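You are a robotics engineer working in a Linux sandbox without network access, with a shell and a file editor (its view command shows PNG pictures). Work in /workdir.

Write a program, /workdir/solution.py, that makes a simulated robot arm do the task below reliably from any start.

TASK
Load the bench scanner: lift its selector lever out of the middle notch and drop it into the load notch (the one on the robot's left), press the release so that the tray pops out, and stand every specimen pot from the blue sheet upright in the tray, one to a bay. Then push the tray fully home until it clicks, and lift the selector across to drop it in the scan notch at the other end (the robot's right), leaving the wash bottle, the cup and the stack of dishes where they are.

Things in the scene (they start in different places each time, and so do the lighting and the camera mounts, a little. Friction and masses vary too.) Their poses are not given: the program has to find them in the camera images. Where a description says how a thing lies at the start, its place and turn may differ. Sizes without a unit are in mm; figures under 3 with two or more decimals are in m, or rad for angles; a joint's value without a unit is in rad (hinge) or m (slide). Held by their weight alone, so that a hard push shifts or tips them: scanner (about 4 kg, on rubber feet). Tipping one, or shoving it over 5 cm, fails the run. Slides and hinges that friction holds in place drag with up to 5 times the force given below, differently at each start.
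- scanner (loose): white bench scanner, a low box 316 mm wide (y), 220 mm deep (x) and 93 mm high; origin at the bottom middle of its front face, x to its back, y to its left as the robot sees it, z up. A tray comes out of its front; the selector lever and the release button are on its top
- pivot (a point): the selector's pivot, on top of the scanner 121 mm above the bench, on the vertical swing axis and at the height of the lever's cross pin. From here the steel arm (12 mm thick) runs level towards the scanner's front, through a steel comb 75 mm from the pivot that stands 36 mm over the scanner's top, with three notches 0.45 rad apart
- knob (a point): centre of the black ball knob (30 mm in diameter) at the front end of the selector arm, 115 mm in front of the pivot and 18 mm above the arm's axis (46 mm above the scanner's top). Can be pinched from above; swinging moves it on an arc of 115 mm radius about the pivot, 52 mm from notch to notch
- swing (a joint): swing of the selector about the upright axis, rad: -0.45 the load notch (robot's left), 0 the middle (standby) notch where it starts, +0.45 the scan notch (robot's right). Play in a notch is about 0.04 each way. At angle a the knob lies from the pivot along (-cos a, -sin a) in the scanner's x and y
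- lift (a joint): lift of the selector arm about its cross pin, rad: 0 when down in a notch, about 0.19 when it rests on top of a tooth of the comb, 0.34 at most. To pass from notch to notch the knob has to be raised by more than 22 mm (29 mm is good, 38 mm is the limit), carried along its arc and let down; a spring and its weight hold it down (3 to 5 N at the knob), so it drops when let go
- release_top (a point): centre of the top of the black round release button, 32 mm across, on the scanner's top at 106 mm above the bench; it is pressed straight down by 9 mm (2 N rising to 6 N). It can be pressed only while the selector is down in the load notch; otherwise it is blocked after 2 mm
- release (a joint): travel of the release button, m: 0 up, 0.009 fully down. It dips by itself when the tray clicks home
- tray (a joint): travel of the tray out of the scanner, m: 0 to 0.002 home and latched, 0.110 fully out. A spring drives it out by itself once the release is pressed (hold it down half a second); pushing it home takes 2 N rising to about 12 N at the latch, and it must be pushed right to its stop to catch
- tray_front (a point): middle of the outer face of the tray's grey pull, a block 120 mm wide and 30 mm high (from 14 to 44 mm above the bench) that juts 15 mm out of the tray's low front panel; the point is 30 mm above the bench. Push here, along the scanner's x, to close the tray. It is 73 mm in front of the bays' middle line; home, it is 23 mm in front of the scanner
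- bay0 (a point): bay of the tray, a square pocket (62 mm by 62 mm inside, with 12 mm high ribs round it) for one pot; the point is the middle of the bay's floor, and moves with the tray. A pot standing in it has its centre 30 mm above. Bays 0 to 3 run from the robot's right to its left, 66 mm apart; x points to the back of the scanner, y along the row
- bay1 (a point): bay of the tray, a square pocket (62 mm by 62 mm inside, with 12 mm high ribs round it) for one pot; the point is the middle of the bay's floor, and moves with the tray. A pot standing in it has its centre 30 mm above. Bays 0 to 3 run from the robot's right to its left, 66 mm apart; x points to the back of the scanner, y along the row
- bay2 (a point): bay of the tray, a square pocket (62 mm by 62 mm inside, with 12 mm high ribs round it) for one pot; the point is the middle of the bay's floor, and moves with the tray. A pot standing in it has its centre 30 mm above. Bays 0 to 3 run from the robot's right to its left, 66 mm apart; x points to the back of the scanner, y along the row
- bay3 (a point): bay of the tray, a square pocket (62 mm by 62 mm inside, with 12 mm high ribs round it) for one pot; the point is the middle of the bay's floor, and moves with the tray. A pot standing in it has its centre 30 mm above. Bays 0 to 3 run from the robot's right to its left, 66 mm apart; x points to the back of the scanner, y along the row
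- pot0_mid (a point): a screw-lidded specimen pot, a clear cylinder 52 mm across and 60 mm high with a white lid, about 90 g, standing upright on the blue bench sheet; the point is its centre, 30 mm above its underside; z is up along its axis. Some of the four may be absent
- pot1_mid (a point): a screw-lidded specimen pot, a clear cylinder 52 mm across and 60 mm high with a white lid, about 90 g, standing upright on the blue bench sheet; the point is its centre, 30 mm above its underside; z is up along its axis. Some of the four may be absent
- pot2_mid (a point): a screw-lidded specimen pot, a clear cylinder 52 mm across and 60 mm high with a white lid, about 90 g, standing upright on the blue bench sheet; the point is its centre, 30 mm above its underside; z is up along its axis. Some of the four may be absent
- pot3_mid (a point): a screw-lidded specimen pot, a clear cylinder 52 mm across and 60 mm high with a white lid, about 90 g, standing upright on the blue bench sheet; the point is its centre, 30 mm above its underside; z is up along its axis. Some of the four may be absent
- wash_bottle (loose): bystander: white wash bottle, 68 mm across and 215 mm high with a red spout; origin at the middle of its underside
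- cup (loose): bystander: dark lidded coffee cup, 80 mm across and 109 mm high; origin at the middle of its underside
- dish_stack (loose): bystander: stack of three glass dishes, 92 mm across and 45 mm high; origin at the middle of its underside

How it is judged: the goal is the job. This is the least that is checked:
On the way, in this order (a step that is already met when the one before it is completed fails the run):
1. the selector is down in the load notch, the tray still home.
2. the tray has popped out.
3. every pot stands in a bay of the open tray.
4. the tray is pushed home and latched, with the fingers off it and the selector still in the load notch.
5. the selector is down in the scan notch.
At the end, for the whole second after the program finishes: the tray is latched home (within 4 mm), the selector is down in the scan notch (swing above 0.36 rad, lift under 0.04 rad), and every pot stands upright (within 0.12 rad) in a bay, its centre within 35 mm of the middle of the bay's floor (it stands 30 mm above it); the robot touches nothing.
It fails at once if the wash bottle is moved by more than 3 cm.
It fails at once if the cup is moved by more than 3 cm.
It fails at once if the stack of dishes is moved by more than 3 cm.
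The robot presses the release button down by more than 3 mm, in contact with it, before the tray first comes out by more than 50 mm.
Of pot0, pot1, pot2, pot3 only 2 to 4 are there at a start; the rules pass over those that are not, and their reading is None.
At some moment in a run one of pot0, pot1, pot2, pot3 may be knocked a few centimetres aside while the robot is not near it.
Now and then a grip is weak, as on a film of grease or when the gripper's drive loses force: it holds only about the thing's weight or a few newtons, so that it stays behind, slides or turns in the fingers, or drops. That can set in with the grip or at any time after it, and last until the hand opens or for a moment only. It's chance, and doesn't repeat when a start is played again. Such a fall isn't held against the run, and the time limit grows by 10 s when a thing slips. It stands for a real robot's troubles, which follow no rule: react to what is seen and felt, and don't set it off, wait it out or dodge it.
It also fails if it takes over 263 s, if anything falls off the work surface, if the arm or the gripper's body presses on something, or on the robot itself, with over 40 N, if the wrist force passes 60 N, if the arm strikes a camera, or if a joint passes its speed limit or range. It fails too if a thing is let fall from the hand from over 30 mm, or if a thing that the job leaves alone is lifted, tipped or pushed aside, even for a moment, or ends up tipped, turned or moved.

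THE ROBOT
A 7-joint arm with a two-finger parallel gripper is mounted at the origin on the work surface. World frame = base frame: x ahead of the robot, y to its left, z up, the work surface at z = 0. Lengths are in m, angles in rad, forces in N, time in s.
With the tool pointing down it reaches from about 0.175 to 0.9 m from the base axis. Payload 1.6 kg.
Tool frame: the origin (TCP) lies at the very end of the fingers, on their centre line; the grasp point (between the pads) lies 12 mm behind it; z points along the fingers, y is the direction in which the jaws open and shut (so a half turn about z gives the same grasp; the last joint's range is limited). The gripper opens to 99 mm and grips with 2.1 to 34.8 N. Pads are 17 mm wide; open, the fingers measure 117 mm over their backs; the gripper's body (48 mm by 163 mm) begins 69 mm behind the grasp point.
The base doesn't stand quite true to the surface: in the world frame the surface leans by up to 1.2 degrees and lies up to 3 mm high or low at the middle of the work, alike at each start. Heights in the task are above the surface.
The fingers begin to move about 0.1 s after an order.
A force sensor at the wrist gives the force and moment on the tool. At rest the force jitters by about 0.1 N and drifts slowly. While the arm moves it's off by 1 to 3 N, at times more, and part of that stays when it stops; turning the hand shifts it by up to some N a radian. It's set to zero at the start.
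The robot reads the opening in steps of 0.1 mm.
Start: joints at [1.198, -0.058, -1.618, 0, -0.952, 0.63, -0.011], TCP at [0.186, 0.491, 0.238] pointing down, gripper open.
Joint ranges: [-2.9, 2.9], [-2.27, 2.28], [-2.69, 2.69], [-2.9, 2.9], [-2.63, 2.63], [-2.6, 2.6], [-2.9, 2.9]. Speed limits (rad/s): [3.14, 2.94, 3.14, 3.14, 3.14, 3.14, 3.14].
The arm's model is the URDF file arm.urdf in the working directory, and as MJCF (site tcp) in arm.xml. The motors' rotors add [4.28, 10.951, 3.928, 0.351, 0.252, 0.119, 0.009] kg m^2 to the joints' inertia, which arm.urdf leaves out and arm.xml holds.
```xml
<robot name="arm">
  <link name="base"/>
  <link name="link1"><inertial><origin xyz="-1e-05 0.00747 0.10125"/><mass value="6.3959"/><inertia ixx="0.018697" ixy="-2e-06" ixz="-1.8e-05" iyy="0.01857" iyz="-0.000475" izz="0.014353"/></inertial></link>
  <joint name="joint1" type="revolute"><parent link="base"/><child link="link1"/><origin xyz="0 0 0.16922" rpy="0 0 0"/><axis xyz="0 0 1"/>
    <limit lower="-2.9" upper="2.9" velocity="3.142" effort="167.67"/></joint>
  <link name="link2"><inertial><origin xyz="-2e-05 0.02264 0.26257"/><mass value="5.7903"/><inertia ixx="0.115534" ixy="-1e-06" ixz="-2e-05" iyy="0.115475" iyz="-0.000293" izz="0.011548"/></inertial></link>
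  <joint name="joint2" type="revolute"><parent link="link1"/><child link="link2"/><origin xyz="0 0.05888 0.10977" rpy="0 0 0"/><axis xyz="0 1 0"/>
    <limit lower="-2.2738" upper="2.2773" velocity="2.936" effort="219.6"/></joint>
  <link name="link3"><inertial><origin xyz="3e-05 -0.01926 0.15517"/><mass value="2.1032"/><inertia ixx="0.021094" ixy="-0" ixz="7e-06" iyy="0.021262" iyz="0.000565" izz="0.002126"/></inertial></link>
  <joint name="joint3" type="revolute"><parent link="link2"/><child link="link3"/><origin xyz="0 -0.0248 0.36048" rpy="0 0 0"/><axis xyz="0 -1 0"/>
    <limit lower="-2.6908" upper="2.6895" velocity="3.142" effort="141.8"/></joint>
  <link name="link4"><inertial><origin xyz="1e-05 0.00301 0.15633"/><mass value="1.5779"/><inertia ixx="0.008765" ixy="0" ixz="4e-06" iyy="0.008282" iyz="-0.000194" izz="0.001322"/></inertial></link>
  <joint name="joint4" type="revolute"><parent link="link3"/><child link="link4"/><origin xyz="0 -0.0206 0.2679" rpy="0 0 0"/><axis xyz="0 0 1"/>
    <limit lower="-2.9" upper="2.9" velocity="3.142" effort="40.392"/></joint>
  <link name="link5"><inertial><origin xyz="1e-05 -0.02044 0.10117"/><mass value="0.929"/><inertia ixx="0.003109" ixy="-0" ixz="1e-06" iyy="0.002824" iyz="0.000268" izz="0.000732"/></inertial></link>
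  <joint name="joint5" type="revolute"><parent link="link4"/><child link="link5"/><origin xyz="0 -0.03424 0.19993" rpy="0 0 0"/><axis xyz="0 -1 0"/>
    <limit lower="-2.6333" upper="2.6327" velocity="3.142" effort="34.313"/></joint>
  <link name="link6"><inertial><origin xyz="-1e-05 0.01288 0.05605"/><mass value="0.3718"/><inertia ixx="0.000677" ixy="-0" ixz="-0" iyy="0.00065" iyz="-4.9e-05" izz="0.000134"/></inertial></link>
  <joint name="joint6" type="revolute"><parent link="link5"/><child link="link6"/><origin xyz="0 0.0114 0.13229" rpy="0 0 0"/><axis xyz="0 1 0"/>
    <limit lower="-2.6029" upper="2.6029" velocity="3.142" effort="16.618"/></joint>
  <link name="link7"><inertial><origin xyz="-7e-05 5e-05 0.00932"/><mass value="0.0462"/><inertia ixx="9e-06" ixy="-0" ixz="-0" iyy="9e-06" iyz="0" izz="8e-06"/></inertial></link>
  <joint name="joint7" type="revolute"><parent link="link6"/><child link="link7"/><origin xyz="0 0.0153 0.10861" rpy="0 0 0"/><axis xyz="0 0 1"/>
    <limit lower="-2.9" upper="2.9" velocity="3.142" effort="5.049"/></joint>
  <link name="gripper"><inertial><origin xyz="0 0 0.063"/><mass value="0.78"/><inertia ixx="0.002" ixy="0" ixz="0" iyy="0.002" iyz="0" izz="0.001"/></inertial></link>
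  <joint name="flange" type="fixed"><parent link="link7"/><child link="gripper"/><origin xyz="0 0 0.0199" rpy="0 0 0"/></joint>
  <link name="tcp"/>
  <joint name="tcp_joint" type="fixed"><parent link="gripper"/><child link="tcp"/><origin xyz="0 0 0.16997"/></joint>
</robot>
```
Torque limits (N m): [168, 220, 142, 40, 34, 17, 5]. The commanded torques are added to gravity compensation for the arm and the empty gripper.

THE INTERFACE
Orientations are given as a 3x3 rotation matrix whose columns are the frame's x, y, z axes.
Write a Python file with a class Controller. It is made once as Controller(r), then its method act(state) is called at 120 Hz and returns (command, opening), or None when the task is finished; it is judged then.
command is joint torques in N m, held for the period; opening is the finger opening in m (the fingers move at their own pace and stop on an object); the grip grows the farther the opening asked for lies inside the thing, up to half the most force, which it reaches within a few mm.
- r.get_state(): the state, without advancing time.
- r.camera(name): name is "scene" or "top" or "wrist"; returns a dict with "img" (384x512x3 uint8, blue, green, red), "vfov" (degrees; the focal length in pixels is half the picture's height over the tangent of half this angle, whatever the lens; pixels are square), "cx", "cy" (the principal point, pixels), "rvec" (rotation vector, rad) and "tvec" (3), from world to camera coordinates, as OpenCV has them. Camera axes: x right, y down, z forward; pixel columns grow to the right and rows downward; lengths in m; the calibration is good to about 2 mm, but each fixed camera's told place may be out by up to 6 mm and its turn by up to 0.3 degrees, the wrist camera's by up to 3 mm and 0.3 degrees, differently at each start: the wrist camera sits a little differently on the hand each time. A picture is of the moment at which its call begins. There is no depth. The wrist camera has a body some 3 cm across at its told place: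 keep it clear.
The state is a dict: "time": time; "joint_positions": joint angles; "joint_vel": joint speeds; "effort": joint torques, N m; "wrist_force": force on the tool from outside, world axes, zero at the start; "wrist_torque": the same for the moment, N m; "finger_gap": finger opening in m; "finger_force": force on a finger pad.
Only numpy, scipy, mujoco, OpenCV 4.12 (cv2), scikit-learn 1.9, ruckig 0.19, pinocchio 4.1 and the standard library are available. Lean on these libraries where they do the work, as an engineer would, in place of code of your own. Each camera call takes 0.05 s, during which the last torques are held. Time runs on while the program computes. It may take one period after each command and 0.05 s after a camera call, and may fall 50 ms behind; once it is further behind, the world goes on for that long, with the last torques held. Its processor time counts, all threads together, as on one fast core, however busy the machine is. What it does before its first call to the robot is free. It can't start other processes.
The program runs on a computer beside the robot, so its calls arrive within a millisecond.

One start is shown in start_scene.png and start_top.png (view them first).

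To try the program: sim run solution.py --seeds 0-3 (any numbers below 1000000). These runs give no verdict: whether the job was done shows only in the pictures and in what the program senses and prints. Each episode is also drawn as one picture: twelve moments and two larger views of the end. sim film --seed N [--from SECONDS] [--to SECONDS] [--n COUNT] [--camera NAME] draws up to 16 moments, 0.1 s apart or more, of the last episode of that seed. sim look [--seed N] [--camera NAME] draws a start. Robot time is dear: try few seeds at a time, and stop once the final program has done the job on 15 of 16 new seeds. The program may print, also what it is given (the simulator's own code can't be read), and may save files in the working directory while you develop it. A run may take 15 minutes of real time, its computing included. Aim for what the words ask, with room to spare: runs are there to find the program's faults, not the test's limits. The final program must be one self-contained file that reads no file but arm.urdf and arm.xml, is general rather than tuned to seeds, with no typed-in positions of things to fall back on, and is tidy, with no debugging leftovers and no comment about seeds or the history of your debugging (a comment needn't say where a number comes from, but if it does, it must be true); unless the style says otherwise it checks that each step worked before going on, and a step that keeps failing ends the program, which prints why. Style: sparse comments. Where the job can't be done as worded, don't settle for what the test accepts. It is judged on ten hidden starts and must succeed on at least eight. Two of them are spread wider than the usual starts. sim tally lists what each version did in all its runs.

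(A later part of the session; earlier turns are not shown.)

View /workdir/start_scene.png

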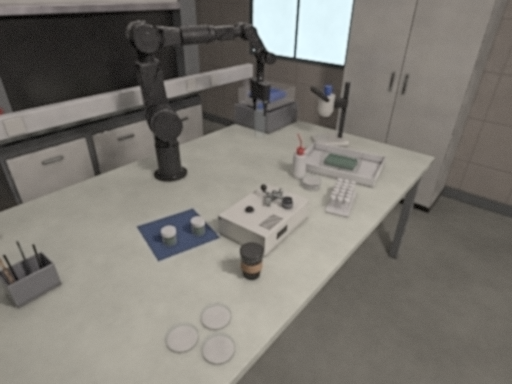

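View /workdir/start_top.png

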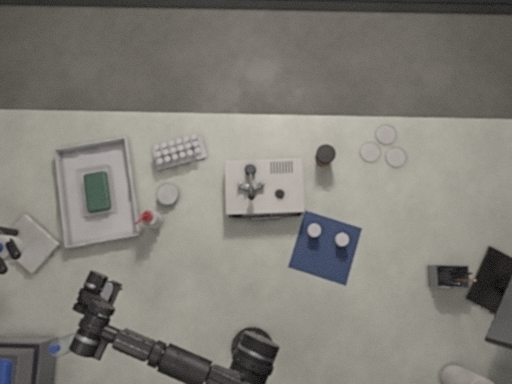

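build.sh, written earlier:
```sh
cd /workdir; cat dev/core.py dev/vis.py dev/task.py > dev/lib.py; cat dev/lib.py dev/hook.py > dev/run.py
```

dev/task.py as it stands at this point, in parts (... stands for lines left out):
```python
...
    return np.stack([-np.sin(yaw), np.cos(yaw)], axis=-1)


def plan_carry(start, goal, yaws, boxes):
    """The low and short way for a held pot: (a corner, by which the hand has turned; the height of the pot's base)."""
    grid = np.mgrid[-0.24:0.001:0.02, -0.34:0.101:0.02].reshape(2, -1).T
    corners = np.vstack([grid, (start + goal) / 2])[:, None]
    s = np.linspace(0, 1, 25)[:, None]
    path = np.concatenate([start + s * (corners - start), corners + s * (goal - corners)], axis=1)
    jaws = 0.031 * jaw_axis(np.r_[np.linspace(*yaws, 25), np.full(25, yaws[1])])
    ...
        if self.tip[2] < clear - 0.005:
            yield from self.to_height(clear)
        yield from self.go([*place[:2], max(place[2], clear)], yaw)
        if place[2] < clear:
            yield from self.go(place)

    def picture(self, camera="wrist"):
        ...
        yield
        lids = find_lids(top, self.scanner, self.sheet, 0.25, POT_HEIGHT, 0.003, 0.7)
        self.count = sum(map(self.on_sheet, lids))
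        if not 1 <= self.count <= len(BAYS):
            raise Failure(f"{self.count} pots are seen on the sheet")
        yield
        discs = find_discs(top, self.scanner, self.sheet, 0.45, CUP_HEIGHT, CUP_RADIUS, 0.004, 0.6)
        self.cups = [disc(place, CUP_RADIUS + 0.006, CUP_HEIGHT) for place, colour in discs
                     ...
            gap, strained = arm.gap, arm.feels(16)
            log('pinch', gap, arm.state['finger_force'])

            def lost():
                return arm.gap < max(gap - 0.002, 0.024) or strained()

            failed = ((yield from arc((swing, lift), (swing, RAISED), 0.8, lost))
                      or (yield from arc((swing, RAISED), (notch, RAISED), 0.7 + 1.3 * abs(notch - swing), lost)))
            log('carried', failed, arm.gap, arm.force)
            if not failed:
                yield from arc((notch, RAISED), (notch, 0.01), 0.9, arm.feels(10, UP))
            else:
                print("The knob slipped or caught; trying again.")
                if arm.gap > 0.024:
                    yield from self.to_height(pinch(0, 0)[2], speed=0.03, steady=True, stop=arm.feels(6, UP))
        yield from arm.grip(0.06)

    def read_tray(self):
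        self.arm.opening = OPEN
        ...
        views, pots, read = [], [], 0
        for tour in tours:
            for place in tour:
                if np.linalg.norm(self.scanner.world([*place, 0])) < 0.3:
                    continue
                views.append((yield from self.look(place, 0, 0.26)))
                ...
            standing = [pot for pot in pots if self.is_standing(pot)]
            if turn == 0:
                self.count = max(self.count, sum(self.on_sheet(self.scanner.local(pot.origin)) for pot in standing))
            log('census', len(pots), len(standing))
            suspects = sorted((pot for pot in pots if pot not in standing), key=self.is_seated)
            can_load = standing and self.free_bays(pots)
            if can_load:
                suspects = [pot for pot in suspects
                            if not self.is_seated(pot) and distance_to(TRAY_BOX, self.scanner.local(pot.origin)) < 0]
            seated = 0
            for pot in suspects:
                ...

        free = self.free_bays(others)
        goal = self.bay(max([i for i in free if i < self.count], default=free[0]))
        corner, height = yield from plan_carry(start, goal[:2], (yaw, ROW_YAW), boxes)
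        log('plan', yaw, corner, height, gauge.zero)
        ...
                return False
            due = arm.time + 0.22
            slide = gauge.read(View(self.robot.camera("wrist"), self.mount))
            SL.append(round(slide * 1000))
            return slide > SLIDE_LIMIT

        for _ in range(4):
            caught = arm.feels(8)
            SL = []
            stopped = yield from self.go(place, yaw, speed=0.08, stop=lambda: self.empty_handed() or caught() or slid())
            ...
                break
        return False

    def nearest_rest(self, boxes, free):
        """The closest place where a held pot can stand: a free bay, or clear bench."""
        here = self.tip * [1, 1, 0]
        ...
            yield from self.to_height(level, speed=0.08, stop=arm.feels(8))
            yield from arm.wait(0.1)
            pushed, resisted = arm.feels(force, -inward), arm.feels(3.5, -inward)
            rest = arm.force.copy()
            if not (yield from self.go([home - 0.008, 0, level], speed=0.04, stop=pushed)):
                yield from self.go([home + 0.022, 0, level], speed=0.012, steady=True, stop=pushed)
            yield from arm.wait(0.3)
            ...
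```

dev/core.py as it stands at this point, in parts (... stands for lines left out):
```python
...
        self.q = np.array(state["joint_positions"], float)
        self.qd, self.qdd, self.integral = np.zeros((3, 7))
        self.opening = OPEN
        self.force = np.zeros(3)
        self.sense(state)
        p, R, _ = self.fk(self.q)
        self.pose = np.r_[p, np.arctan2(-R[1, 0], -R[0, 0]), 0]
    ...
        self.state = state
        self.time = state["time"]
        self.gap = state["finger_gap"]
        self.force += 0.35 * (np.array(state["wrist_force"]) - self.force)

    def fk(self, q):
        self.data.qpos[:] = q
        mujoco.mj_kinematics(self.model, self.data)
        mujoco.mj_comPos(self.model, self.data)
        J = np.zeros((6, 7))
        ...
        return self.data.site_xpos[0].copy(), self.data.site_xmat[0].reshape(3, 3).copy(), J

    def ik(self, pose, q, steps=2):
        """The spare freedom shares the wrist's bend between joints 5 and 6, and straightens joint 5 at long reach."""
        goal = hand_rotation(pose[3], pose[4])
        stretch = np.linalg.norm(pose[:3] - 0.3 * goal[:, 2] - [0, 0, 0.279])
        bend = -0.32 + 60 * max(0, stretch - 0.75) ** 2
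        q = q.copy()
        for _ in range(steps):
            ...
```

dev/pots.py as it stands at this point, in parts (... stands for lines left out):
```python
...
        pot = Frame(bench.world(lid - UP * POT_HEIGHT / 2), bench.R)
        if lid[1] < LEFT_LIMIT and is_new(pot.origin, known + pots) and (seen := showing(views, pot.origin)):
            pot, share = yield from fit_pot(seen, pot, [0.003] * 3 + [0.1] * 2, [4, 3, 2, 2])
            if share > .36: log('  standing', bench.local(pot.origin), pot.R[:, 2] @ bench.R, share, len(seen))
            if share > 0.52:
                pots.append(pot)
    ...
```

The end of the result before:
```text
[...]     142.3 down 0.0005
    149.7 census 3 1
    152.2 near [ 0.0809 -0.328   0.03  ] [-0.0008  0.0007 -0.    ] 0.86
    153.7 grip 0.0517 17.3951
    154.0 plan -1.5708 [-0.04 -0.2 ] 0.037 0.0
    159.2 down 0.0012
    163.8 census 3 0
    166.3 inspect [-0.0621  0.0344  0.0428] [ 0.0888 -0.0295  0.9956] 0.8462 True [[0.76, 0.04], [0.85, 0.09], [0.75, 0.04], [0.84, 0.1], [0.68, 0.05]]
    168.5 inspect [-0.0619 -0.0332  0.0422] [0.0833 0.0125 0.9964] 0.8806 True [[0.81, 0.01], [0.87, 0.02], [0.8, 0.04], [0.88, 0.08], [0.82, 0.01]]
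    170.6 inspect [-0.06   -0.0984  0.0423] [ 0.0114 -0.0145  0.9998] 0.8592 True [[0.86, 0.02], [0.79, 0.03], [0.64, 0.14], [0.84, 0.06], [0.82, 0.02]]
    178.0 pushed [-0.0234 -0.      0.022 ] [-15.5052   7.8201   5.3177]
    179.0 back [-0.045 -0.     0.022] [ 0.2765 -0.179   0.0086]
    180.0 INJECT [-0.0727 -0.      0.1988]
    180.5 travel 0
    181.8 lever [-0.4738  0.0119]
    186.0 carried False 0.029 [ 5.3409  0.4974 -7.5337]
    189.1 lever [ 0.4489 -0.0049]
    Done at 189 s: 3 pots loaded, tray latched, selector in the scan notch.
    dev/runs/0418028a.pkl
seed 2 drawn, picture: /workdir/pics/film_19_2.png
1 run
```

```bash
cd /workdir && python - <<'E'
s=open('dev/task.py').read()
s=s.replace("self.scanner.local(pot.origin)) < 0]","self.scanner.local(pot.origin)) < 0.01]")
s=s.replace("def plan_carry(start, goal, yaws, boxes):","def plan_carry(scanner, start, goal, yaws, boxes):").replace("plan_carry(start,","plan_carry(self.scanner, start,")
s=s.replace('''    grid = np.mgrid[-0.24:0.001:0.02, -0.34:0.101:0.02].reshape(2, -1).T
    corners = np.vstack([grid, (start + goal) / 2])[:, None]
''','''    grid = np.mgrid[-0.24:0.001:0.02, -0.34:0.101:0.02, 0:1].reshape(3, -1).T
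    grid = grid[np.linalg.norm(scanner.world(grid), axis=1) > 0.3, :2]
    corners = np.vstack([grid, (start + goal) / 2])[:, None]
''')
s=s.replace("if np.linalg.norm(self.scanner.world([*place, 0])) < 0.3:","if not 0.28 < np.linalg.norm(self.scanner.world([*place, 0])) < 0.85:")
s=s.replace("        if place[2] < clear:\n            yield from self.go(place)","        if place[2] < clear:\n            yield from self.go(place, stop=self.arm.feels(9))")
a=s.index("        for _ in range(4):\n            caught"); b=s.index("    def nearest_rest")
s=s[:a]+'''        def lost():
            return self.empty_handed() or arm.jolt > 7

        for _ in range(4):
            SL = []
            stopped = yield from self.go(place, yaw, speed=0.08, stop=lambda: lost() or slid())
            log('carry', stopped, SL, arm.gap, arm.state['finger_force'])
            if not stopped:
                return True
            if lost() or gauge.read((yield from self.picture())) > SLIDE_LIMIT:
                break
        return False

'''+s[b:]
s=s.replace('''        if not 1 <= self.count <= len(BAYS):
            raise Failure(f"{self.count} pots are seen on the sheet")
''','')
s=s.replace('''            log('census',''','''                if not 1 <= self.count <= len(BAYS):
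                    raise Failure(f"{self.count} pots are seen on the sheet")
            log('census',''')
s=s.replace("            rest = arm.force.copy()\n","            rest = arm.force.copy()  #dev\n").replace("            SL = []\n","            SL = []  #dev\n").replace("            SL.append(round(slide * 1000))\n","            SL.append(round(slide * 1000))  #dev\n")
open('dev/task.py','w').write(s)
s=open('dev/core.py').read()
s=s.replace("        self.force = np.zeros(3)\n","        self.force, self.drift = np.zeros((2, 3))\n").replace('''- self.force)

    def fk''','''- self.force)
        self.drift += 0.015 * (self.force - self.drift)
        self.jolt = np.linalg.norm(self.force - self.drift)

    def fk''')
s=s.replace("60 * max(0, stretch - 0.75) ** 2","60 * max(0, stretch - 0.75) ** 2 - 50 * max(0, 0.36 - stretch) ** 2").replace("shares the wrist's bend between joints 5 and 6, and straightens joint 5 at long reach.","shares the wrist's bend between joints 5 and 6, so as to spare the elbow near and far.")
open('dev/core.py','w').write(s)
s=open('dev/pots.py').read()
s=s.replace("            if share > .36: log('  standing'","            if share > .36: log('  standing'")
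open('dev/pots.py','w').write(s)
E
sh dev/build.sh; cat > dev/k2.py <<'E'
exec(open('dev/k.py').read().split('for r in')[0])
for r in (.2,.24,.28,.33,.8,.85):
  for z in (.02,.14,.29):
    q,mx=go(go(a.q,a.pose,np.array([.5,0,.2,0,0]))[0],np.array([.5,0,.2,0,0]),np.array([r,0,z,0,0])); print(r,z,q,round(mx,1),a.data.site_xpos[0])
E
python dev/k2.py; grep -v "log(\|#dev" dev/lib.py > solution.py; cat -n solution.py | sed -n '1,2000p' | head -420
```

```bash
cd /workdir; sleep 3; sed -n '420,2000p' solution.py | head -330
```

```text
0.2 0.02 [-0.03 -0.76 -2.53 -0.   -1.46 -0.08 -0.03] 2.9 [ 0.2  -0.    0.02]
0.2 0.14 [-0.03 -1.07 -2.42 -0.   -1.32  0.47 -0.03] 1.6 [0.2  0.   0.14]
0.2 0.29 [-0.03 -1.06 -2.14 -0.   -1.19  0.87 -0.03] 1.0 [ 0.2  -0.    0.29]
0.24 0.02 [-0.02 -0.73 -2.52 -0.   -1.18  0.18 -0.02] 1.8 [ 0.24 -0.    0.02]
0.24 0.14 [-0.02 -0.96 -2.39 -0.   -1.14  0.57 -0.02] 1.1 [ 0.24 -0.    0.14]
0.24 0.29 [-0.02 -0.93 -2.1  -0.   -1.15  0.83 -0.02] 0.8 [ 0.24 -0.    0.29]
0.28 0.02 [-0.02 -0.64 -2.48 -0.   -0.96  0.34 -0.02] 1.0 [ 0.28 -0.    0.02]
0.28 0.14 [-0.02 -0.82 -2.34 -0.   -1.    0.61 -0.02] 0.8 [ 0.28 -0.    0.14]
0.28 0.29 [-0.02 -0.79 -2.04 -0.   -1.11  0.79 -0.02] 0.7 [ 0.28 -0.    0.29]
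0.33 0.02 [-0.02 -0.47 -2.4  -0.   -0.79  0.43 -0.02] 0.7 [0.33 0.   0.02]
0.33 0.14 [-0.02 -0.63 -2.25 -0.   -0.92  0.6  -0.02] 0.6 [0.33 0.   0.14]
0.33 0.29 [-0.02 -0.63 -1.95 -0.   -1.07  0.75 -0.02] 0.5 [ 0.33 -0.    0.29]
0.8 0.02 [-0.01  0.83 -0.94  0.   -0.77  0.6  -0.01] 1.1 [ 0.8  -0.    0.02]
0.8 0.14 [-0.01  0.74 -0.85  0.   -0.8   0.75 -0.01] 1.1 [ 0.8  -0.    0.14]
0.8 0.29 [-0.01  0.67 -0.7   0.   -0.69  1.07 -0.01] 2.0 [ 0.8  -0.    0.29]
0.85 0.02 [-0.01  0.94 -0.81  0.   -0.55  0.84 -0.01] 2.1 [0.85 0.   0.02]
0.85 0.14 [-0.01  0.85 -0.74  0.   -0.54  1.01 -0.01] 2.3 [ 0.85 -0.    0.14]
0.85 0.29 [-0.01  0.8  -0.61  0.   -0.31  1.43 -0.01] 3.3 [ 0.85 -0.    0.29]
     1	import cv2
     2	import mujoco
     3	import numpy as np
     4	from scipy.optimize import least_squares
     5	from scipy.spatial.transform import Rotation
     6	
     7	DT = 1 / 120
     8	OPEN, TIP_HALF_WIDTH = 0.099, 0.007
     9	UP = np.array([0, 0, 1.0])
    10	
    11	
    12	class Failure(Exception):
    13	    pass
    14	
    15	
    16	def rot_z(a):
    17	    return Rotation.from_rotvec([0, 0, a]).as_matrix()
    18	
    19	
    20	def hand_rotation(yaw, tilt):
    21	    """At yaw 0 the jaws open along world y and the camera is on the +x side; tilt swings the hand to that side."""
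    22	    return Rotation.from_euler("ZY", [yaw, np.pi + tilt]).as_matrix()
    23	
    24	
    25	class Arm:
    26	    """Tracks a hand pose (x, y, z, yaw, tilt). Motions are generators that yield once per control period."""
    27	
    28	    BANDWIDTH = np.array([25, 25, 25, 28, 28, 30, 40.0])
    29	    FRICTION = np.array([1.5, 1.3, 1.0, 0.25, 0.27, 0.16, 0.045])
    30	    VISCOUS = np.array([1.0, 0.7, 0.8, 0.1, 0.1, 0.06, 0.1])
    31	
    32	    def __init__(self, state):
    33	        self.model = mujoco.MjModel.from_xml_path("arm.xml")
    34	        self.data = mujoco.MjData(self.model)
    35	        self.q = np.array(state["joint_positions"], float)
    36	        self.qd, self.qdd, self.integral = np.zeros((3, 7))
    37	        self.opening = OPEN
    38	        self.force, self.drift = np.zeros((2, 3))
    39	        self.sense(state)
    40	        p, R, _ = self.fk(self.q)
    41	        self.pose = np.r_[p, np.arctan2(-R[1, 0], -R[0, 0]), 0]
    42	
    43	    def sense(self, state):
    44	        self.state = state
    45	        self.time = state["time"]
    46	        self.gap = state["finger_gap"]
    47	        self.force += 0.35 * (np.array(state["wrist_force"]) - self.force)
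    48	        self.drift += 0.015 * (self.force - self.drift)
    49	        self.jolt = np.linalg.norm(self.force - self.drift)
    50	
    51	    def fk(self, q):
    52	        self.data.qpos[:] = q
    53	        mujoco.mj_kinematics(self.model, self.data)
    54	        mujoco.mj_comPos(self.model, self.data)
    55	        J = np.zeros((6, 7))
    56	        mujoco.mj_jacSite(self.model, self.data, J[:3], J[3:], 0)
    57	        return self.data.site_xpos[0].copy(), self.data.site_xmat[0].reshape(3, 3).copy(), J
    58	
    59	    def ik(self, pose, q, steps=2):
    60	        """The spare freedom shares the wrist's bend between joints 5 and 6, so as to spare the elbow near and far."""
    61	        goal = hand_rotation(pose[3], pose[4])
    62	        stretch = np.linalg.norm(pose[:3] - 0.3 * goal[:, 2] - [0, 0, 0.279])
    63	        bend = -0.32 + 60 * max(0, stretch - 0.75) ** 2 - 50 * max(0, 0.36 - stretch) ** 2
    64	        q = q.copy()
    65	        for _ in range(steps):
    66	            p, R, J = self.fk(q)
    67	            error = np.r_[pose[:3] - p, cv2.Rodrigues(goal @ R.T)[0].ravel(), bend - q[4] - q[5]]
    68	            J = np.vstack([J, [0, 0, 0, 0, 1, 1, 0]])
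    69	            q += np.clip(np.linalg.solve(J.T @ J + 1e-6 * np.eye(7), J.T @ error), -0.3, 0.3)
    70	        return q
    71	
    72	    def torque(self):
    73	        q, qd = np.array(self.state["joint_positions"]), np.array(self.state["joint_vel"])
    74	        self.data.qpos[:], self.data.qvel[:] = q, self.qd
    75	        mujoco.mj_forward(self.model, self.data)
    76	        moving = self.data.qfrc_bias.copy()
    77	        self.data.qvel[:] = 0
    78	        mujoco.mj_forward(self.model, self.data)
    79	        error = self.q - q
    80	        self.integral = np.clip(self.integral + 4 * DT * error, -0.006, 0.006)
    81	        w = self.BANDWIDTH
    82	        tau = np.zeros(7)
    83	        mujoco.mj_mulM(self.model, self.data, tau, self.qdd + w * w * (error + self.integral) + 1.6 * w * (self.qd - qd))
    84	        return tau + moving - self.data.qfrc_bias + self.FRICTION * np.tanh(self.qd / 0.01) + self.VISCOUS * self.qd
    85	
    86	    def wait(self, seconds):
    87	        self.qd[:] = self.qdd[:] = 0
    88	        end = self.time + seconds
    89	        while self.time < end:
    90	            yield
    91	
    92	    def follow(self, path, seconds, stop=None, steady=False):
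    93	        """Run path(s) from s = 0 to 1. Returns True if stop() cut it short."""
    94	        def pose_at(t):
    95	            u = min(max(t / seconds, 0), 1)
    96	            return path(u if steady else u ** 3 * (10 - 15 * u + 6 * u * u))
    97	
    98	        start = self.time
    99	        while (t := self.time - start) < seconds:
   100	            if stop and stop():
   101	                self.qd[:] = self.qdd[:] = 0
   102	                return True
   103	            self.pose = pose_at(t)
   104	            self.q = self.ik(self.pose, self.q, 3)
   105	            before, after = (self.ik(pose_at(t + d), self.q) for d in (-DT, DT))
   106	            self.qd = (after - before) / (2 * DT)
   107	            self.qdd = np.zeros(7) if steady else (after - 2 * self.q + before) / DT ** 2
   108	            yield
   109	        self.pose = path(1)
   110	        self.q = self.ik(self.pose, self.q)
   111	        self.qd[:] = self.qdd[:] = 0
   112	        return False
   113	
   114	    def move(self, p, yaw=None, tilt=None, speed=0.25, stop=None, steady=False):
   115	        start = self.pose.copy()
   116	        step = np.r_[p, start[3] if yaw is None else yaw, start[4] if tilt is None else tilt] - start
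   117	        length, turn = np.linalg.norm(step[:3]), max(abs(step[3]), 2 * abs(step[4]))
   118	        seconds = length / speed if steady else max(length / speed, 2 * length ** 0.5, turn / 0.9, turn ** 0.5, 0.1)
   119	        return (yield from self.follow(lambda s: start + s * step, seconds, stop, steady))
   120	
   121	    def to_height(self, z, **options):
   122	        return (yield from self.move([*self.pose[:2], z], **options))
   123	
   124	    def feels(self, limit, direction=None):
   125	        """A stop condition: the force has changed by more than limit since now."""
   126	        rest = self.force.copy()
   127	        if direction is None:
   128	            return lambda: np.linalg.norm(self.force - rest) > limit
   129	        return lambda: (self.force - rest) @ direction > limit
   130	
   131	    def grip(self, opening):
   132	        self.opening = opening
   133	        yield from self.wait(0.25)
   134	        for _ in range(15):
   135	            before = self.gap
   136	            yield from self.wait(0.1)
   137	            if abs(self.gap - before) < 0.0003:
   138	                break
   139	
   140	
   141	OPPONENT = np.array([[0.2, 0.5, 0.3], [0, -1, 1], [0.7, -0.35, -0.35]], np.float32).T  # BGR to grey and two hues
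   142	
   143	
   144	def unit(v):
   145	    return v / (np.linalg.norm(v, axis=-1, keepdims=True) + 1e-12)
   146	
   147	
   148	def rotation(vector):
   149	    return cv2.Rodrigues(np.asarray(vector, float))[0]
   150	
   151	
   152	class Frame:
   153	    def __init__(self, origin, R):
   154	        self.origin, self.R = np.asarray(origin, float), R
   155	
   156	    def world(self, local):
   157	        return np.asarray(local) @ self.R.T + self.origin
   158	
   159	    def local(self, world):
   160	        return (np.asarray(world) - self.origin) @ self.R
   161	
   162	    def shifted(self, x):
   163	        """Moved by x[:3] and turned by x[3:], both in its own axes."""
   164	        return Frame(self.world(x[:3]), self.R @ rotation(x[3:]))
   165	
   166	    @property
   167	    def yaw(self):
   168	        return np.arctan2(self.R[1, 0], self.R[0, 0])
   169	
   170	
   171	class View:
   172	    def __init__(self, shot, mount=None):
   173	        """mount corrects the wrist camera's told pose; it is None for a fixed camera."""
   174	        self.on_wrist = mount is not None
   175	        self.colour = cv2.GaussianBlur(shot["img"].astype(np.float32), (0, 0), 0.8)
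   176	        self.grey = cv2.cvtColor(self.colour, cv2.COLOR_BGR2GRAY)
   177	        f = self.grey.shape[0] / 2 / np.tan(np.radians(shot["vfov"]) / 2)
   178	        self.K = np.array([[f, 0, shot["cx"]], [0, f, shot["cy"]], [0, 0, 1]])
   179	        R = rotation(shot["rvec"]).T
   180	        self.told = Frame(-R @ np.asarray(shot["tvec"]), R)
   181	        self.eye = self.told.shifted(mount) if self.on_wrist else self.told
   182	
   183	    def project(self, points, eye=None):
   184	        p = (eye or self.eye).local(points) @ self.K.T
   185	        return p[..., :2] / p[..., 2:]
   186	
   187	    def sample(self, pixels, image=None):
   188	        pixels = pixels.astype(np.float32)
   189	        return cv2.remap(self.grey if image is None else image, pixels[..., 0], pixels[..., 1],
   190	                         cv2.INTER_LINEAR, borderMode=cv2.BORDER_REPLICATE)
   191	
   192	    def inside(self, pixels, margin=3):
   193	        return np.all((pixels > margin) & (pixels < np.array(self.grey.shape[::-1]) - margin), axis=-1)
   194	
   195	    def unhidden(self, pixels):
   196	        """Inside the picture and not behind the open gripper."""
   197	        column, row = pixels[..., 0], pixels[..., 1]
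   198	        return self.inside(pixels) & ((row < 235) | (abs(column - 266) < 85) & (row < 340) | (not self.on_wrist))
   199	
   200	    def ray(self, pixel):
   201	        return unit(self.eye.R @ np.linalg.solve(self.K, [*pixel, 1]))
   202	
   203	    def plan(self, frame, corner, size, step, image=None):
   204	        """Picture of a plane of the frame: columns run along x and rows along y, starting at corner."""
   205	        axes = np.c_[frame.R[:, :2] * step, frame.world(corner) - self.eye.origin]
   206	        return cv2.warpPerspective(self.grey if image is None else image, self.K @ self.eye.R.T @ axes,
   207	                                   (round(size[0] / step), round(size[1] / step)),
   208	                                   flags=cv2.INTER_LINEAR | cv2.WARP_INVERSE_MAP, borderMode=cv2.BORDER_REPLICATE)
   209	
   210	    def edges(self, points, tangents, reach, signed=True):
   211	        """The strongest edge that runs along each tangent, within reach pixels of its point; the normal is zero if none.
   212	        A signed edge is dark on the left of the tangent, seen from above; the others may be of colour alone."""
   213	        pixels = self.project(points)
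   214	        along = unit(self.project(points + 1e-4 * tangents) - pixels)
   215	        normals = along[:, ::-1] * [-1, 1]
   216	        offsets = np.arange(-reach - 1, reach + 1.1, 0.5)
   217	        profile = self.sample(pixels[:, None] + offsets[:, None] * normals[:, None], self.colour)
   218	        light = profile ** 2  # the lens blurs light, not grey values
   219	        change = (light[:, 2:] - light[:, :-2]) / (2 * profile.max(1, keepdims=True) + 1) @ OPPONENT
   220	        slope = np.where(np.reshape(signed, (-1, 1)), change[..., 0], np.linalg.norm(change, axis=-1))
   221	        best = slope[:, 1:-1].argmax(1) + 1
   222	        a, b, c = (slope[np.arange(len(best)), best + k] for k in (-1, 0, 1))
   223	        found = pixels + normals * (offsets[best + 1] + 0.25 * (a - c) / np.minimum(a - 2 * b + c, -1e-3))[:, None]
   224	        around = self.sample(found[:, None] + np.stack([normals, -normals, along, -along], axis=1), self.colour)
   225	        across, lengthwise = np.linalg.norm((around[:, ::2] - around[:, 1::2]) @ OPPONENT, axis=-1).T
   226	        good = (b > 1.8) & (b >= a) & (b >= c) & (lengthwise < 0.4 * across + 1) & self.inside(pixels)
   227	        return found, normals * good[:, None]
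   228	
   229	
   230	def ring(centre, radius, axis=(0, 0, 1), count=40):
   231	    """Points and tangents, anticlockwise about the axis."""
   232	    axis = unit(np.asarray(axis, float))
   233	    u = unit(np.cross(axis, [0.01, 0.02, 1] if abs(axis[2]) < 0.7 else [1, 0, 0]))
   234	    v = np.cross(axis, u)
   235	    a = np.linspace(0, 2 * np.pi, count, endpoint=False)[:, None]
   236	    return centre + radius * (np.cos(a) * u + np.sin(a) * v), np.cos(a) * v - np.sin(a) * u
   237	
   238	
   239	def outline(x0, x1, y0, y1, z, spacing):
   240	    """Points and tangents, anticlockwise round a level rectangle."""
   241	    corners = np.array([[x0, y0, z], [x1, y0, z], [x1, y1, z], [x0, y1, z]])
   242	    points, tangents = [], []
   243	    for a, b in zip(corners, np.roll(corners, -1, 0)):
   244	        count = int(np.ceil(np.linalg.norm(b - a) / spacing))
   245	        points += [a + (b - a) * (i + 0.5) / count for i in range(count)]
   246	        tangents += [unit(b - a)] * count
   247	    return np.array(points), np.array(tangents)
   248	
   249	
   250	def fit_edges(views, model, x, spread, reaches, signed=True, calibrate=False):
   251	    """Fit x so that model(x, view) lies on edges; spread is how far x is expected to change.
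   252	    Points with a zero tangent are left out. With calibrate, x[-6:] corrects the camera mount.
   253	    Returns x and the share of points that match."""
   254	    x0, spread = np.array(x, float), np.array(spread, float)
   255	    change = np.zeros(len(x0))
   256	
   257	    def misses(change):
   258	        x = x0 + change * spread
   259	        return np.concatenate([
   260	            ((view.project(model(x, view)[0], view.told.shifted(x[-6:]) if calibrate else None) - found) * normals).sum(1)
   261	            for view, (found, normals) in zip(views, matches)])
   262	
   263	    for reach in reaches:
   264	        matches = [view.edges(*model(x0 + change * spread, view), reach, signed) for view in views]
   265	        for _ in range(4):
   266	            r = misses(change)
   267	            J = np.array([misses(change + 1e-3 * e) - r for e in np.eye(len(x0))]).T / 1e-3
   268	            weighted = J.T / (1 + (r / (0.3 + 0.1 * reach)) ** 2)
   269	            change -= np.linalg.solve(weighted @ J + np.eye(len(x0)), weighted @ r + change)
   270	            yield
   271	        if calibrate:
   272	            for view in views:
   273	                view.eye = view.told.shifted((x0 + change * spread)[-6:])
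   274	    x = x0 + change * spread
   275	    seen = np.concatenate([normals.any(1) for _, normals in matches])
   276	    return x, np.sum(seen & (abs(misses(change)) < 1)) / sum(model(x, view)[1].any(1).sum() for view in views)
   277	
   278	
   279	# The scanner, in its own frame.
   280	DEPTH, HALF_WIDTH, TOP = 0.220, 0.158, 0.093
   281	PIVOT = np.array([0.175, 0.0535, 0.121])
   282	BUTTON = np.array([0.075, -0.060, 0.106])
   283	BEZEL_RADIUS, KNOB_RADIUS = 0.021, 0.015
   284	VENTS = [(0.160, 0.210, y - 0.002, y + 0.002) for y in -0.030 - 0.012 * np.arange(8)]
   285	MARKS, MARK_TANGENTS = map(np.vstack, zip(
   286	    outline(0, DEPTH, -HALF_WIDTH, HALF_WIDTH, TOP, 0.007),
   287	    ring([*BUTTON[:2], TOP + 0.002], BEZEL_RADIUS),
   288	    *[outline(*vent, TOP, 0.017) for vent in VENTS]))
   289	DARK_MARKS = (abs(MARKS[:, :2] - [DEPTH / 2, 0]) < [DEPTH / 2 - 0.001, HALF_WIDTH - 0.001]).all(1)
   290	SCANNER_BOX = (0, DEPTH, -HALF_WIDTH, HALF_WIDTH, 0, TOP)
   291	NOTCHES = LOAD, STANDBY, SCAN = np.array([-0.45, 0, 0.45])
   292	RAISED = 0.265
   293	PULL_FACE, PULL_TOP, FULL_TRAVEL = -0.023, 0.044, 0.110
   294	BAY_X, BAYS = PULL_FACE + 0.073, 0.066 * (np.arange(4) - 1.5)
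   295	BAY_FLOOR, RIB_TOP, PANEL_TOP = 0.012, 0.024, 0.032
   296	TRAY_BOX = (-FULL_TRAVEL, 0, -0.143, 0.143, 0, RIB_TOP)
   297	ROW_YAW = -np.pi / 2  # jaws across the row of bays
   298	
   299	POT_RADIUS, LID_RADIUS, POT_HEIGHT = 0.026, 0.0255, 0.060
   300	LID, CONTENTS = (LID_RADIUS, 0.015, 0.030), (0.0235, -0.029, -0.002)  # radius, bottom and top about the pot's centre
   301	UNIT_RING = ring(np.zeros(3), 1, count=24)
   302	GRASP = 0.034  # fingertips above a pot's base
   303	LEFT_LIMIT = HALF_WIDTH  # nothing to the left of the scanner is taken for a pot
   304	SLANT, STEEPEST_TILT = 1.1, 1.27  # a hand tilted straight towards the base would cross a wrist singularity
   305	SLIDE_LIMIT = 0.0065
   306	CUP_RADIUS, CUP_HEIGHT = 0.040, 0.109
   307	
   308	
   309	def knob_at(swing, lift):
   310	    reach = 0.115 * np.cos(lift) - 0.018 * np.sin(lift)
   311	    return PIVOT + [-reach * np.cos(swing), -reach * np.sin(swing), 0.115 * np.sin(lift) + 0.018 * np.cos(lift)]
   312	
   313	
   314	def scanner_template(eye, step):
   315	    """The scanner's top as seen from eye, drawn in the plane of that top."""
   316	    fine = step / 4
   317	    image = np.ones((4 * round(2 * HALF_WIDTH / step), 4 * round(DEPTH / step)), np.float32)
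   318	
   319	    def pixel(p):
   320	        p = eye + (np.asarray(p) - eye) * (TOP - eye[2]) / (p[2] - eye[2])
   321	        return round(p[0] / fine + 1.5), round((p[1] + HALF_WIDTH) / fine + 1.5)
   322	
   323	    for x0, x1, y0, y1 in VENTS:
   324	        cv2.rectangle(image, pixel([x0, y0, TOP]), pixel([x1, y1, TOP]), 0.3, -1)
   325	    comb = [pixel(PIVOT - [0.075 * np.cos(a), 0.075 * np.sin(a), 0]) for a in np.linspace(-0.65, 0.65, 9)]
   326	    cv2.polylines(image, [np.array(comb)], False, 0.65, round(0.018 / fine))
   327	    cv2.line(image, pixel(PIVOT), pixel(knob_at(0, 0)), 0.65, round(0.012 / fine))
   328	    for centre, radius in ((PIVOT, 0.024), (BUTTON, BEZEL_RADIUS), (knob_at(0, 0), KNOB_RADIUS)):
   329	        cv2.circle(image, pixel(centre), round(radius / fine), 0.25, -1)
   330	    return cv2.GaussianBlur(cv2.resize(image, None, fx=0.25, fy=0.25, interpolation=cv2.INTER_AREA), (0, 0), 1)
   331	
   332	
   333	def search_scanner(view, centre, span, yaws, step):
   334	    best = (-1, None)
   335	    for yaw in yaws:
   336	        frame = Frame(centre, rot_z(yaw))
   337	        plan = view.plan(frame, [-span, -span - HALF_WIDTH, TOP], [2 * span + DEPTH, 2 * (span + HALF_WIDTH)], step)
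   338	        match = cv2.matchTemplate(plan, scanner_template(frame.local(view.eye.origin), step), cv2.TM_CCOEFF_NORMED)
   339	        _, score, _, cell = cv2.minMaxLoc(match)
   340	        if score > best[0]:
   341	            best = (score, Frame(frame.world([*(np.array(cell) * step - span), 0]), frame.R))
   342	        yield
   343	    return best
   344	
   345	
   346	def fit_scanner(views, frame, calibrate):
   347	    """Refine the scanner's frame. Without calibrate it may only have slid on the bench."""
   348	    def model(x, view):
   349	        moved = frame.shifted(x[:6])
   350	        return moved.world(MARKS), MARK_TANGENTS @ moved.R.T
   351	
   352	    if calibrate:
   353	        spread = [0.01] * 3 + [0.02] * 3 + [0.003, 0.003, 0.0002] + [0.005] * 3
   354	    else:
   355	        spread = [0.005, 0.005, 1e-5, 1e-5, 1e-5, 0.02]
   356	    x, share = yield from fit_edges(views, model, np.zeros(len(spread)), spread, [5, 4, 3, 2], DARK_MARKS, calibrate)
   357	    return frame.shifted(x[:6]), x[6:], share
   358	
   359	
   360	def find_lever(view, scanner):
   361	    """The selector's swing and lift, or None."""
   362	    def model(x, view):
   363	        centre = scanner.world(knob_at(*x[:2]) + [x[2], 0, 0])
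   364	        return ring(centre, KNOB_RADIUS - 0.0004, view.eye.origin - centre)
   365	
   366	    def contrast(x):
   367	        points = model(x, view)[0]
   368	        centre = points.mean(0)
   369	        inner, outer = view.sample(view.project(centre + (points - centre) * [[[0.8]], [[1.2]]]))
   370	
   371	    guesses = []
   372	    for lift in (0, 0.1, 0.19):
   373	        guesses += [(contrast((swing, lift, 0)), swing, lift, 0) for swing in np.arange(-0.52, 0.53, 0.026)]
   374	        yield
   375	    x, share = yield from fit_edges([view], model, max(guesses)[1:], [0.05, 0.1, 0.001], [5, 3, 2])
   376	    return x[:2] if share > 0.5 else None
   377	
   378	
   379	def find_travel(view, scanner):
   380	    """How far the tray is out; 0 if its ribs are not seen in front of the scanner."""
   381	    steps = abs(profile[3:] - profile[:-3])
   382	    if np.median([steps[row - 7:row + 5].max() for row in (14, 84, 150, 216, 286)]) < 0.045:
   383	        return 0
   384	    lines = [(PULL_FACE + 0.0015, PULL_TOP, 0, 0.055), (-0.0075, PANEL_TOP, 0.07, 0.135)]
   385	    lines += [(BAY_X + x, RIB_TOP, 0, 0.125) for x in (-0.037, -0.031, 0.031, 0.037)]
   386	    points = np.array([[x, side * y, z] for x, z, y0, y1 in lines for side in (-1, 1) for y in np.linspace(y0, y1, 12)])
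   387	    travels = FULL_TRAVEL - 0.001 * np.arange(50)
   388	    front, back = (view.sample(view.project(scanner.world(points - (travels[:, None, None] + d) * [1, 0, 0])))
   389	                   for d in (0.0012, -0.0012))
   390	    scores = (abs(front - back) / (abs(front - back) + 8)).mean(1)
   391	    return FULL_TRAVEL if scores[:2].max() > 0.75 * scores.max() else travels[scores.argmax()]
   392	
   393	
   394	def circle_scores(plan, radius):
   395	    """For each pixel, how well the edges at that radius follow a circle: 1 for a whole one, about 0 for none."""
   396	    gx, gy = (cv2.Sobel(plan, cv2.CV_32F, *d, scale=1 / 8) for d in ((1, 0), (0, 1)))
   397	    xx, yy, xy = (cv2.transform(g, np.ones((1, 3)) / 3) for g in (gx * gx, gy * gy, gx * gy))
   398	    norm = xx + yy + 1.5 ** 2
   399	    y, x = np.mgrid[-int(radius) - 3:int(radius) + 4, -int(radius) - 3:int(radius) + 4]
   400	    band = np.exp(-0.5 * (np.hypot(x, y) - radius) ** 2 / 0.7 ** 2)
   401	    angle = 2 * np.arctan2(y, x)
   402	    return (cv2.filter2D((xx - yy) / norm, -1, band * np.cos(angle))
   403	            + cv2.filter2D(2 * xy / norm, -1, band * np.sin(angle))) / band.sum()
   404	
   405	
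   406	def find_discs(view, bench, centre, span, height, radius, step, least):
   407	    """Level discs near centre, best first, as (place on the bench, median colour)."""
   408	    corner, size = np.r_[np.asarray(centre)[:2] - span, height], [2 * span] * 2
   409	    scores = circle_scores(view.plan(bench, corner, size, step, view.colour), radius / step)
   410	    discs = []
   411	    while scores.max() > least:
   412	        cell = cv2.minMaxLoc(scores)[3]
   413	        place = corner + [cell[0] * step, cell[1] * step, 0]
   414	        pixels = view.project(bench.world(ring(place, 0.6 * radius)[0]))
   415	        if view.unhidden(pixels).all():
   416	            discs.append((place, np.median(view.sample(pixels[None], view.colour)[0], axis=0)))
   417	        cv2.circle(scores, cell, round(1.5 * radius / step), 0, -1)
   418	    return discs
   419	
   420	def find_lids(view, bench, centre, span, height, step, least):
```

```text
def find_lids(view, bench, centre, span, height, step, least):
    discs = find_discs(view, bench, centre, span, height, LID_RADIUS, step, least)
    level = np.median(view.grey)
    return [place for place, colour in discs if colour.min() > max(0.6 * level, 0.75 * colour.max())]


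def pot_outline(pot, view):
    """Edges of the lid and of the green contents; hidden ones get a zero tangent. A pot's frame is at its centre."""
    eye = pot.local(view.eye.origin)
    out, round_about = UNIT_RING
    points, tangents = [], []
    for radius, low, high in (LID, CONTENTS):
        side = out @ eye > radius
        for z, face in ((low, eye[2] < low), (high, eye[2] > high)):
            points.append(radius * out + z * UP)
            tangents.append(round_about * ((side | face) if z > 0.01 else (side ^ face))[:, None])
        across = np.hypot(*eye[:2])
        angles = np.arctan2(eye[1], eye[0]) + np.repeat([-1, 1], 3) * np.arccos(min(radius / across, 1))
        points.append(np.c_[radius * np.cos(angles), radius * np.sin(angles), np.tile(np.linspace(low, high, 5)[1:4], 2)])
        tangents.append(np.tile(UP * (across > 0.4 * abs(eye[2])), (6, 1)))
    points, tangents = np.vstack(points), np.vstack(tangents)
    for z in LID[1:]:
        share = (z - points[:, 2:]) / (eye[2] - points[:, 2:])
        crossing = points + share * (eye - points)
        tangents[(points[:, 2] < 0.01) & (share[:, 0] > 0) & (np.hypot(*crossing.T[:2]) < LID_RADIUS + 0.002)] = 0
    return pot.world(points), tangents @ pot.R.T


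def nudged(pot, x):
    """The pot moved by x[:3] and tipped about the top of its lid by x[3:], in its own axes."""
    turn = np.r_[x[3:], 0]
    return pot.shifted(np.r_[x[:3] + LID[2] * (UP - rotation(turn)[:, 2]), turn])


def fit_pot(views, pot, spread, reaches):
    x, share = yield from fit_edges(views, lambda x, view: pot_outline(nudged(pot, x), view),
                                    np.zeros(5), spread, reaches, False)
    return nudged(pot, x), share


def showing(views, point):
    """The two or three views that show a pot at this point best."""
    ball = point + 0.032 * np.vstack([np.eye(3), -np.eye(3)])
    views = [view for view in views if view.unhidden(view.project(ball)).all()]
    return sorted(views, key=lambda view: np.linalg.norm(view.eye.origin - point))[:3]


def find_standing(view, views, bench, known):
    """Pots not yet known whose lids show in this view, fitted in the views that show them."""
    eye = bench.local(view.eye.origin)
    pots = []
    for lid in find_lids(view, bench, eye - [0.06, 0, 0], 0.26, POT_HEIGHT + BAY_FLOOR / 2, 0.002, 0.45):
        yield
        height = POT_HEIGHT + BAY_FLOOR * (distance_to(TRAY_BOX, lid) < 0.005)
        lid = eye + (lid - eye) * (height - eye[2]) / (lid[2] - eye[2])
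        pot = Frame(bench.world(lid - UP * POT_HEIGHT / 2), bench.R)
        if lid[1] < LEFT_LIMIT and is_new(pot.origin, known + pots) and (seen := showing(views, pot.origin)):
            pot, share = yield from fit_pot(seen, pot, [0.003] * 3 + [0.1] * 2, [4, 3, 2, 2])
            if share > 0.52:
                pots.append(pot)
    return pots


def greenness(view, known):
    """How much greener than the rest of the picture each contents-sized patch is, leaving out the known pots."""
    blue, green, red = cv2.split(view.colour)
    excess = (green - np.maximum(red, (blue + red) / 2)) / (green + 20)
    excess = (excess - np.median(excess[blue < 1.2 * red][::7])).clip(0, 0.15) * (blue < 1.05 * green)
    ends = np.vstack([(POT_RADIUS + 0.002) * UNIT_RING[0] + z * UP for z in (-0.032, 0.032)])
    for pot in known:
        cv2.fillConvexPoly(excess, cv2.convexHull(view.project(pot.world(ends)).round().astype(np.int32)), 0)
    return cv2.GaussianBlur(excess, (0, 0), 8)


def fit_fallen(views, contents, tilts):
    """The pose of a pot whose contents are near this point, from many guesses at its axis."""
    def lid_contrast(pot):
        ratios = []
        for view in views:
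            facing = POT_RADIUS * unit(pot.local(view.eye.origin) * [1, 1, 0])
            lid, glass = view.sample(view.project(pot.world(facing + np.outer([0.023, 0.007], UP)))[None])[0]
        return np.mean(ratios)

    guesses = []
    for tilt in tilts:
        for azimuth in np.arange(0, 2 * np.pi, np.pi / 12):
            R = Rotation.from_euler("ZY", [azimuth, tilt]).as_matrix()
            pot = Frame(contents - R[:, 2] * (CONTENTS[1] + CONTENTS[2]) / 2, R)
            outlines = [pot_outline(pot, view) for view in views]
            share = np.mean([view.edges(*edges, 3, False)[1].any(1).sum() / edges[1].any(1).sum()
                             for view, edges in zip(views, outlines)])
            guesses.append((share + lid_contrast(pot), pot))
            if len(guesses) % 2 == 0:
                yield
    fits = []
    for _, pot in sorted(guesses, key=lambda guess: -guess[0])[:16]:
        fits.append((yield from fit_pot(views, pot, [0.005] * 3 + [0.2] * 2, [7, 5, 3, 2])))
    return max(fits, key=lambda fit: fit[1] + 0.5 * lid_contrast(fit[0]))


def find_fallen(views, bench, known, missing):
    """Leaning or lying pots, tried at the greenest patches."""
    patches = []
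    for view in views:
        green = greenness(view, known)
        for row, column in np.argwhere((green >= cv2.dilate(green, np.ones((31, 31)))) & (green > 0.045)):
            patches.append((green[row, column], view, (column, row)))
        yield
    pots, tried = [], []
    for strength, view, pixel in sorted(patches, key=lambda patch: -patch[0]):
        ray = view.ray(pixel)
        eye = bench.local(view.eye.origin)
        in_tray = distance_to(TRAY_BOX, bench.local(view.eye.origin + ray * (0.03 - eye[2]) / ray[2])) < 0.02
        contents = view.eye.origin + ray * (POT_RADIUS + 0.015 * in_tray - eye[2]) / ray[2]
        seen = showing(views, contents)
        on_scanner = distance_to(SCANNER_BOX, bench.local(view.eye.origin + ray * (TOP - eye[2]) / ray[2])) <= 0
        if (view not in seen or on_scanner or bench.local(contents)[1] > LEFT_LIMIT
                or not is_new(contents, known + pots + tried)):
            continue
        pot, share = yield from fit_fallen(seen, contents, (0.3, 0.6, 0.95, 1.3, 1.57) if in_tray else (0.3, 1.57))
        tried.append(Frame(contents, bench.R))
        if share > (0.2 if strength > 0.08 else 0.4) and is_new(pot.origin, known + pots):
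            pots.append(pot)
        if len(pots) == missing or len(tried) == missing + 2:
            break
    return pots


def is_new(point, pots):
    return all(np.linalg.norm(point - pot.origin) > 0.036 for pot in pots)


class SlideGauge:
    """Reads how far a held pot has slid down between the fingers, from where its lid lies in a wrist picture."""

    def __init__(self, view, pot):
        towards = unit((view.eye.origin - pot.origin) * [1, 1, 0])
        out = ring(np.zeros(3), 1, count=48)[0]
        rims = [(out[abs(out @ towards) > 0.45], LID[2]), (out[out @ towards > 0.7], LID[1])]
        lid = np.vstack([LID_RADIUS * side + z * UP for side, z in rims])
        out = np.vstack([side for side, _ in rims])
        self.slides, shifts = np.mgrid[-0.004:0.0241:0.001, -0.004:0.0041:0.0005].reshape(2, -1)
        points = pot.origin + lid - self.slides[:, None, None] * UP + shifts[:, None, None] * towards
        self.inner, self.outer = view.project(points - 0.0007 * out), view.project(points + 0.0007 * out)
        self.zero = 0
        self.zero = self.read(view)

    def read(self, view):
        steps = abs(view.sample(self.inner) - view.sample(self.outer))
        return self.slides[(steps / (steps + 8)).mean(1).argmax()] - self.zero


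def find_sheet(view):
    """The blue sheet's outline on the bench."""
    step, corner = 0.004, np.array([0.1, -0.9, 0])
    plan = view.plan(Frame(np.zeros(3), np.eye(3)), corner, [0.9, 1.8], step, view.colour)
    blue = (plan[..., 0] > 1.25 * plan[..., 2] + 5) & (plan[..., 0] > 1.1 * plan[..., 1])
    contours = cv2.findContours(blue.astype(np.uint8), cv2.RETR_EXTERNAL, cv2.CHAIN_APPROX_SIMPLE)[0]
    if not contours:
        raise Failure("the blue sheet is not in sight")
    box = cv2.boxPoints(cv2.minAreaRect(max(contours, key=cv2.contourArea)))
    return corner + np.c_[box * step, np.zeros(4)]


def distance_to(box, points):
    """Distance from points to a box (x0, x1, y0, y1, rounding, top); a disc is a box of no size with rounding."""
    x0, x1, y0, y1, rounding, _ = box
    x, y = points[..., 0], points[..., 1]
    return np.hypot(x - x.clip(x0, x1), y - y.clip(y0, y1)) - rounding


def disc(place, radius, top):
    return place[0], place[0], place[1], place[1], radius, top


def without(pots, pot):
    return [other for other in pots if other is not pot]


def jaw_axis(yaw):
    return np.stack([-np.sin(yaw), np.cos(yaw)], axis=-1)


def plan_carry(scanner, start, goal, yaws, boxes):
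    """The low and short way for a held pot: (a corner, by which the hand has turned; the height of the pot's base)."""
    grid = np.mgrid[-0.24:0.001:0.02, -0.34:0.101:0.02, 0:1].reshape(3, -1).T
    grid = grid[np.linalg.norm(scanner.world(grid), axis=1) > 0.3, :2]
    corners = np.vstack([grid, (start + goal) / 2])[:, None]
    s = np.linspace(0, 1, 25)[:, None]
    path = np.concatenate([start + s * (corners - start), corners + s * (goal - corners)], axis=1)
    jaws = 0.031 * jaw_axis(np.r_[np.linspace(*yaws, 25), np.full(25, yaws[1])])
    margin = np.minimum(0.007, 0.4 * np.linalg.norm(path - start, axis=-1) - 0.003)
    height = np.zeros(len(corners))
    for box in boxes:
        pot = (distance_to(box, path) < POT_RADIUS + margin).any(1)
        fingers = (np.minimum(distance_to(box, path + jaws), distance_to(box, path - jaws)) < 0.010 + margin).any(1)
        height = np.maximum(height, np.maximum(pot * box[5], fingers * (box[5] - GRASP)))
        yield
    best = np.argmin(np.linalg.norm(np.diff(path, axis=1), axis=-1).sum(1) + 10 * height)
    return corners[best, 0], height[best] + 0.013


class Controller:
    def __init__(self, r):
        cv2.setNumThreads(1)
        self.robot = r
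        self.arm = Arm(r.get_state())
        self.mount = np.zeros(6)
        self.travel = 0
        self.last_site = []
        self.steps = self.job()

    def act(self, state):
        self.arm.sense(state)
        try:
            next(self.steps)
        except StopIteration:
            return None
        except Failure as reason:
            print(f"Stopped at {self.arm.time:.0f} s: {reason}.")
            return None
        return self.arm.torque(), self.arm.opening

    def job(self):
        yield from self.survey()
        yield from self.select(LOAD, "load")
        yield from self.release_tray()
        yield from self.load_pots()
        yield from self.close_tray()
        yield from self.select(SCAN, "scan")
        print(f"Done at {self.arm.time:.0f} s: {self.count} pots loaded, tray latched, selector in the scan notch.")

    # Places and yaws below are in the scanner's frame, whose z = 0 is the bench.

    @property
    def tip(self):
        return self.scanner.local(self.arm.pose[:3])

    def go(self, place, yaw=None, **options):
        yaw = None if yaw is None else self.scanner.yaw + yaw
        return (yield from self.arm.move(self.scanner.world(place), yaw, **options))

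    def to_height(self, z, **options):
        return (yield from self.go([*self.tip[:2], z], **options))

    def fly(self, place, yaw):
        """Go there by way of a height that clears everything between."""
        way = np.linspace(self.tip, place, 30)
        clear = 0.185 if distance_to(SCANNER_BOX, way).min() < 0.03 else 0.125
        if self.tip[2] < clear - 0.005:
            yield from self.to_height(clear)
        yield from self.go([*place[:2], max(place[2], clear)], yaw)
        if place[2] < clear:
            yield from self.go(place, stop=self.arm.feels(9))

    def picture(self, camera="wrist"):
        yield from self.arm.wait(0.15)
        view = View(self.robot.camera(camera), self.mount if camera == "wrist" else None)
        yield
        return view

    def look(self, place, yaw, height, back=0.045):
        """A wrist picture of the place, with the fingertips that far back from it and at that height."""
        yield from self.fly([place[0] - back * np.cos(yaw), place[1] - back * np.sin(yaw), height], yaw)
        return (yield from self.picture())

    def survey(self):
        arm = self.arm
        top = yield from self.picture("top")
        score, self.scanner = yield from search_scanner(top, [0.5, 0, 0], 0.45, np.arange(-1.2, 1.21, 0.06), 0.005)
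        if score < 0.4:
            raise Failure("the scanner is not in sight")
        yield from arm.to_height(0.33)
        views = [(yield from self.look([0.12, 0, 0], 0, 0.29, 0.03))]
        _, self.scanner = yield from search_scanner(views[0], self.scanner.origin, 0.04,
                                                    self.scanner.yaw + np.arange(-0.12, 0.121, 0.02), 0.002)
        for x, y, yaw in ((0.10, 0.01, 1.3), (0.09, 0.08, 0), (0.09, -0.09, 0), (0.10, -0.02, -1.5)):
            views.append((yield from self.look([x, y, 0], yaw, 0.27, 0)))
        self.scanner, self.mount, share = yield from fit_scanner(views, self.scanner, calibrate=True)
        if share < 0.4:
            raise Failure("the scanner's outline does not match the wrist pictures")

        sheet = self.scanner.local(find_sheet(top))
        self.sheet, self.sheet_border = sheet.mean(0), sheet[:, :2].astype(np.float32)
        yield
        lids = find_lids(top, self.scanner, self.sheet, 0.25, POT_HEIGHT, 0.003, 0.7)
        self.count = sum(map(self.on_sheet, lids))
        yield
        discs = find_discs(top, self.scanner, self.sheet, 0.45, CUP_HEIGHT, CUP_RADIUS, 0.004, 0.6)
        self.cups = [disc(place, CUP_RADIUS + 0.006, CUP_HEIGHT) for place, colour in discs
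                     if colour.max() < 0.65 * np.median(top.grey)]

    def on_sheet(self, place):
        return cv2.pointPolygonTest(self.sheet_border, tuple(place[:2]), True) > -0.01

    def read_lever(self):
        self.arm.opening = OPEN
        for place in ([0.12, 0.03, 0], [0.10, 0.07, 0]):
            view = yield from self.look(place, 0, 0.23)
            frame, _, share = yield from fit_scanner([view], self.scanner, calibrate=False)
            if share > 0.5 and np.linalg.norm(frame.origin - self.scanner.origin) > 0.001:
                self.scanner = frame
            lever = yield from find_lever(view, self.scanner)
            if lever is not None:
                swing, lift = lever
                seated = abs(NOTCHES - swing).min() < 0.06 and lift < 0.09
                return swing, 0 if seated else np.clip(lift, 0.09, 0.2)
        raise Failure("the selector's knob is not in sight")

    def select(self, notch, name):
        for attempt in range(5):
            swing, lift = yield from self.read_lever()
            if abs(swing - notch) < 0.06 and lift == 0:
                return
            if attempt < 4:
                yield from self.shift_lever(swing, lift, notch)
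        raise Failure(f"the selector would not go into the {name} notch")

    def shift_lever(self, swing, lift, notch):
        arm = self.arm

        def pinch(swing, lift):
            return knob_at(swing, lift) - [0, 0, 0.011]

        def arc(start, end, seconds, stop):
            def path(s):
                swing, lift = np.add(start, s * np.subtract(end, start))
                return np.r_[self.scanner.world(pinch(swing, lift)), self.scanner.yaw + swing, 0]
            return (yield from arm.follow(path, seconds, stop))
```

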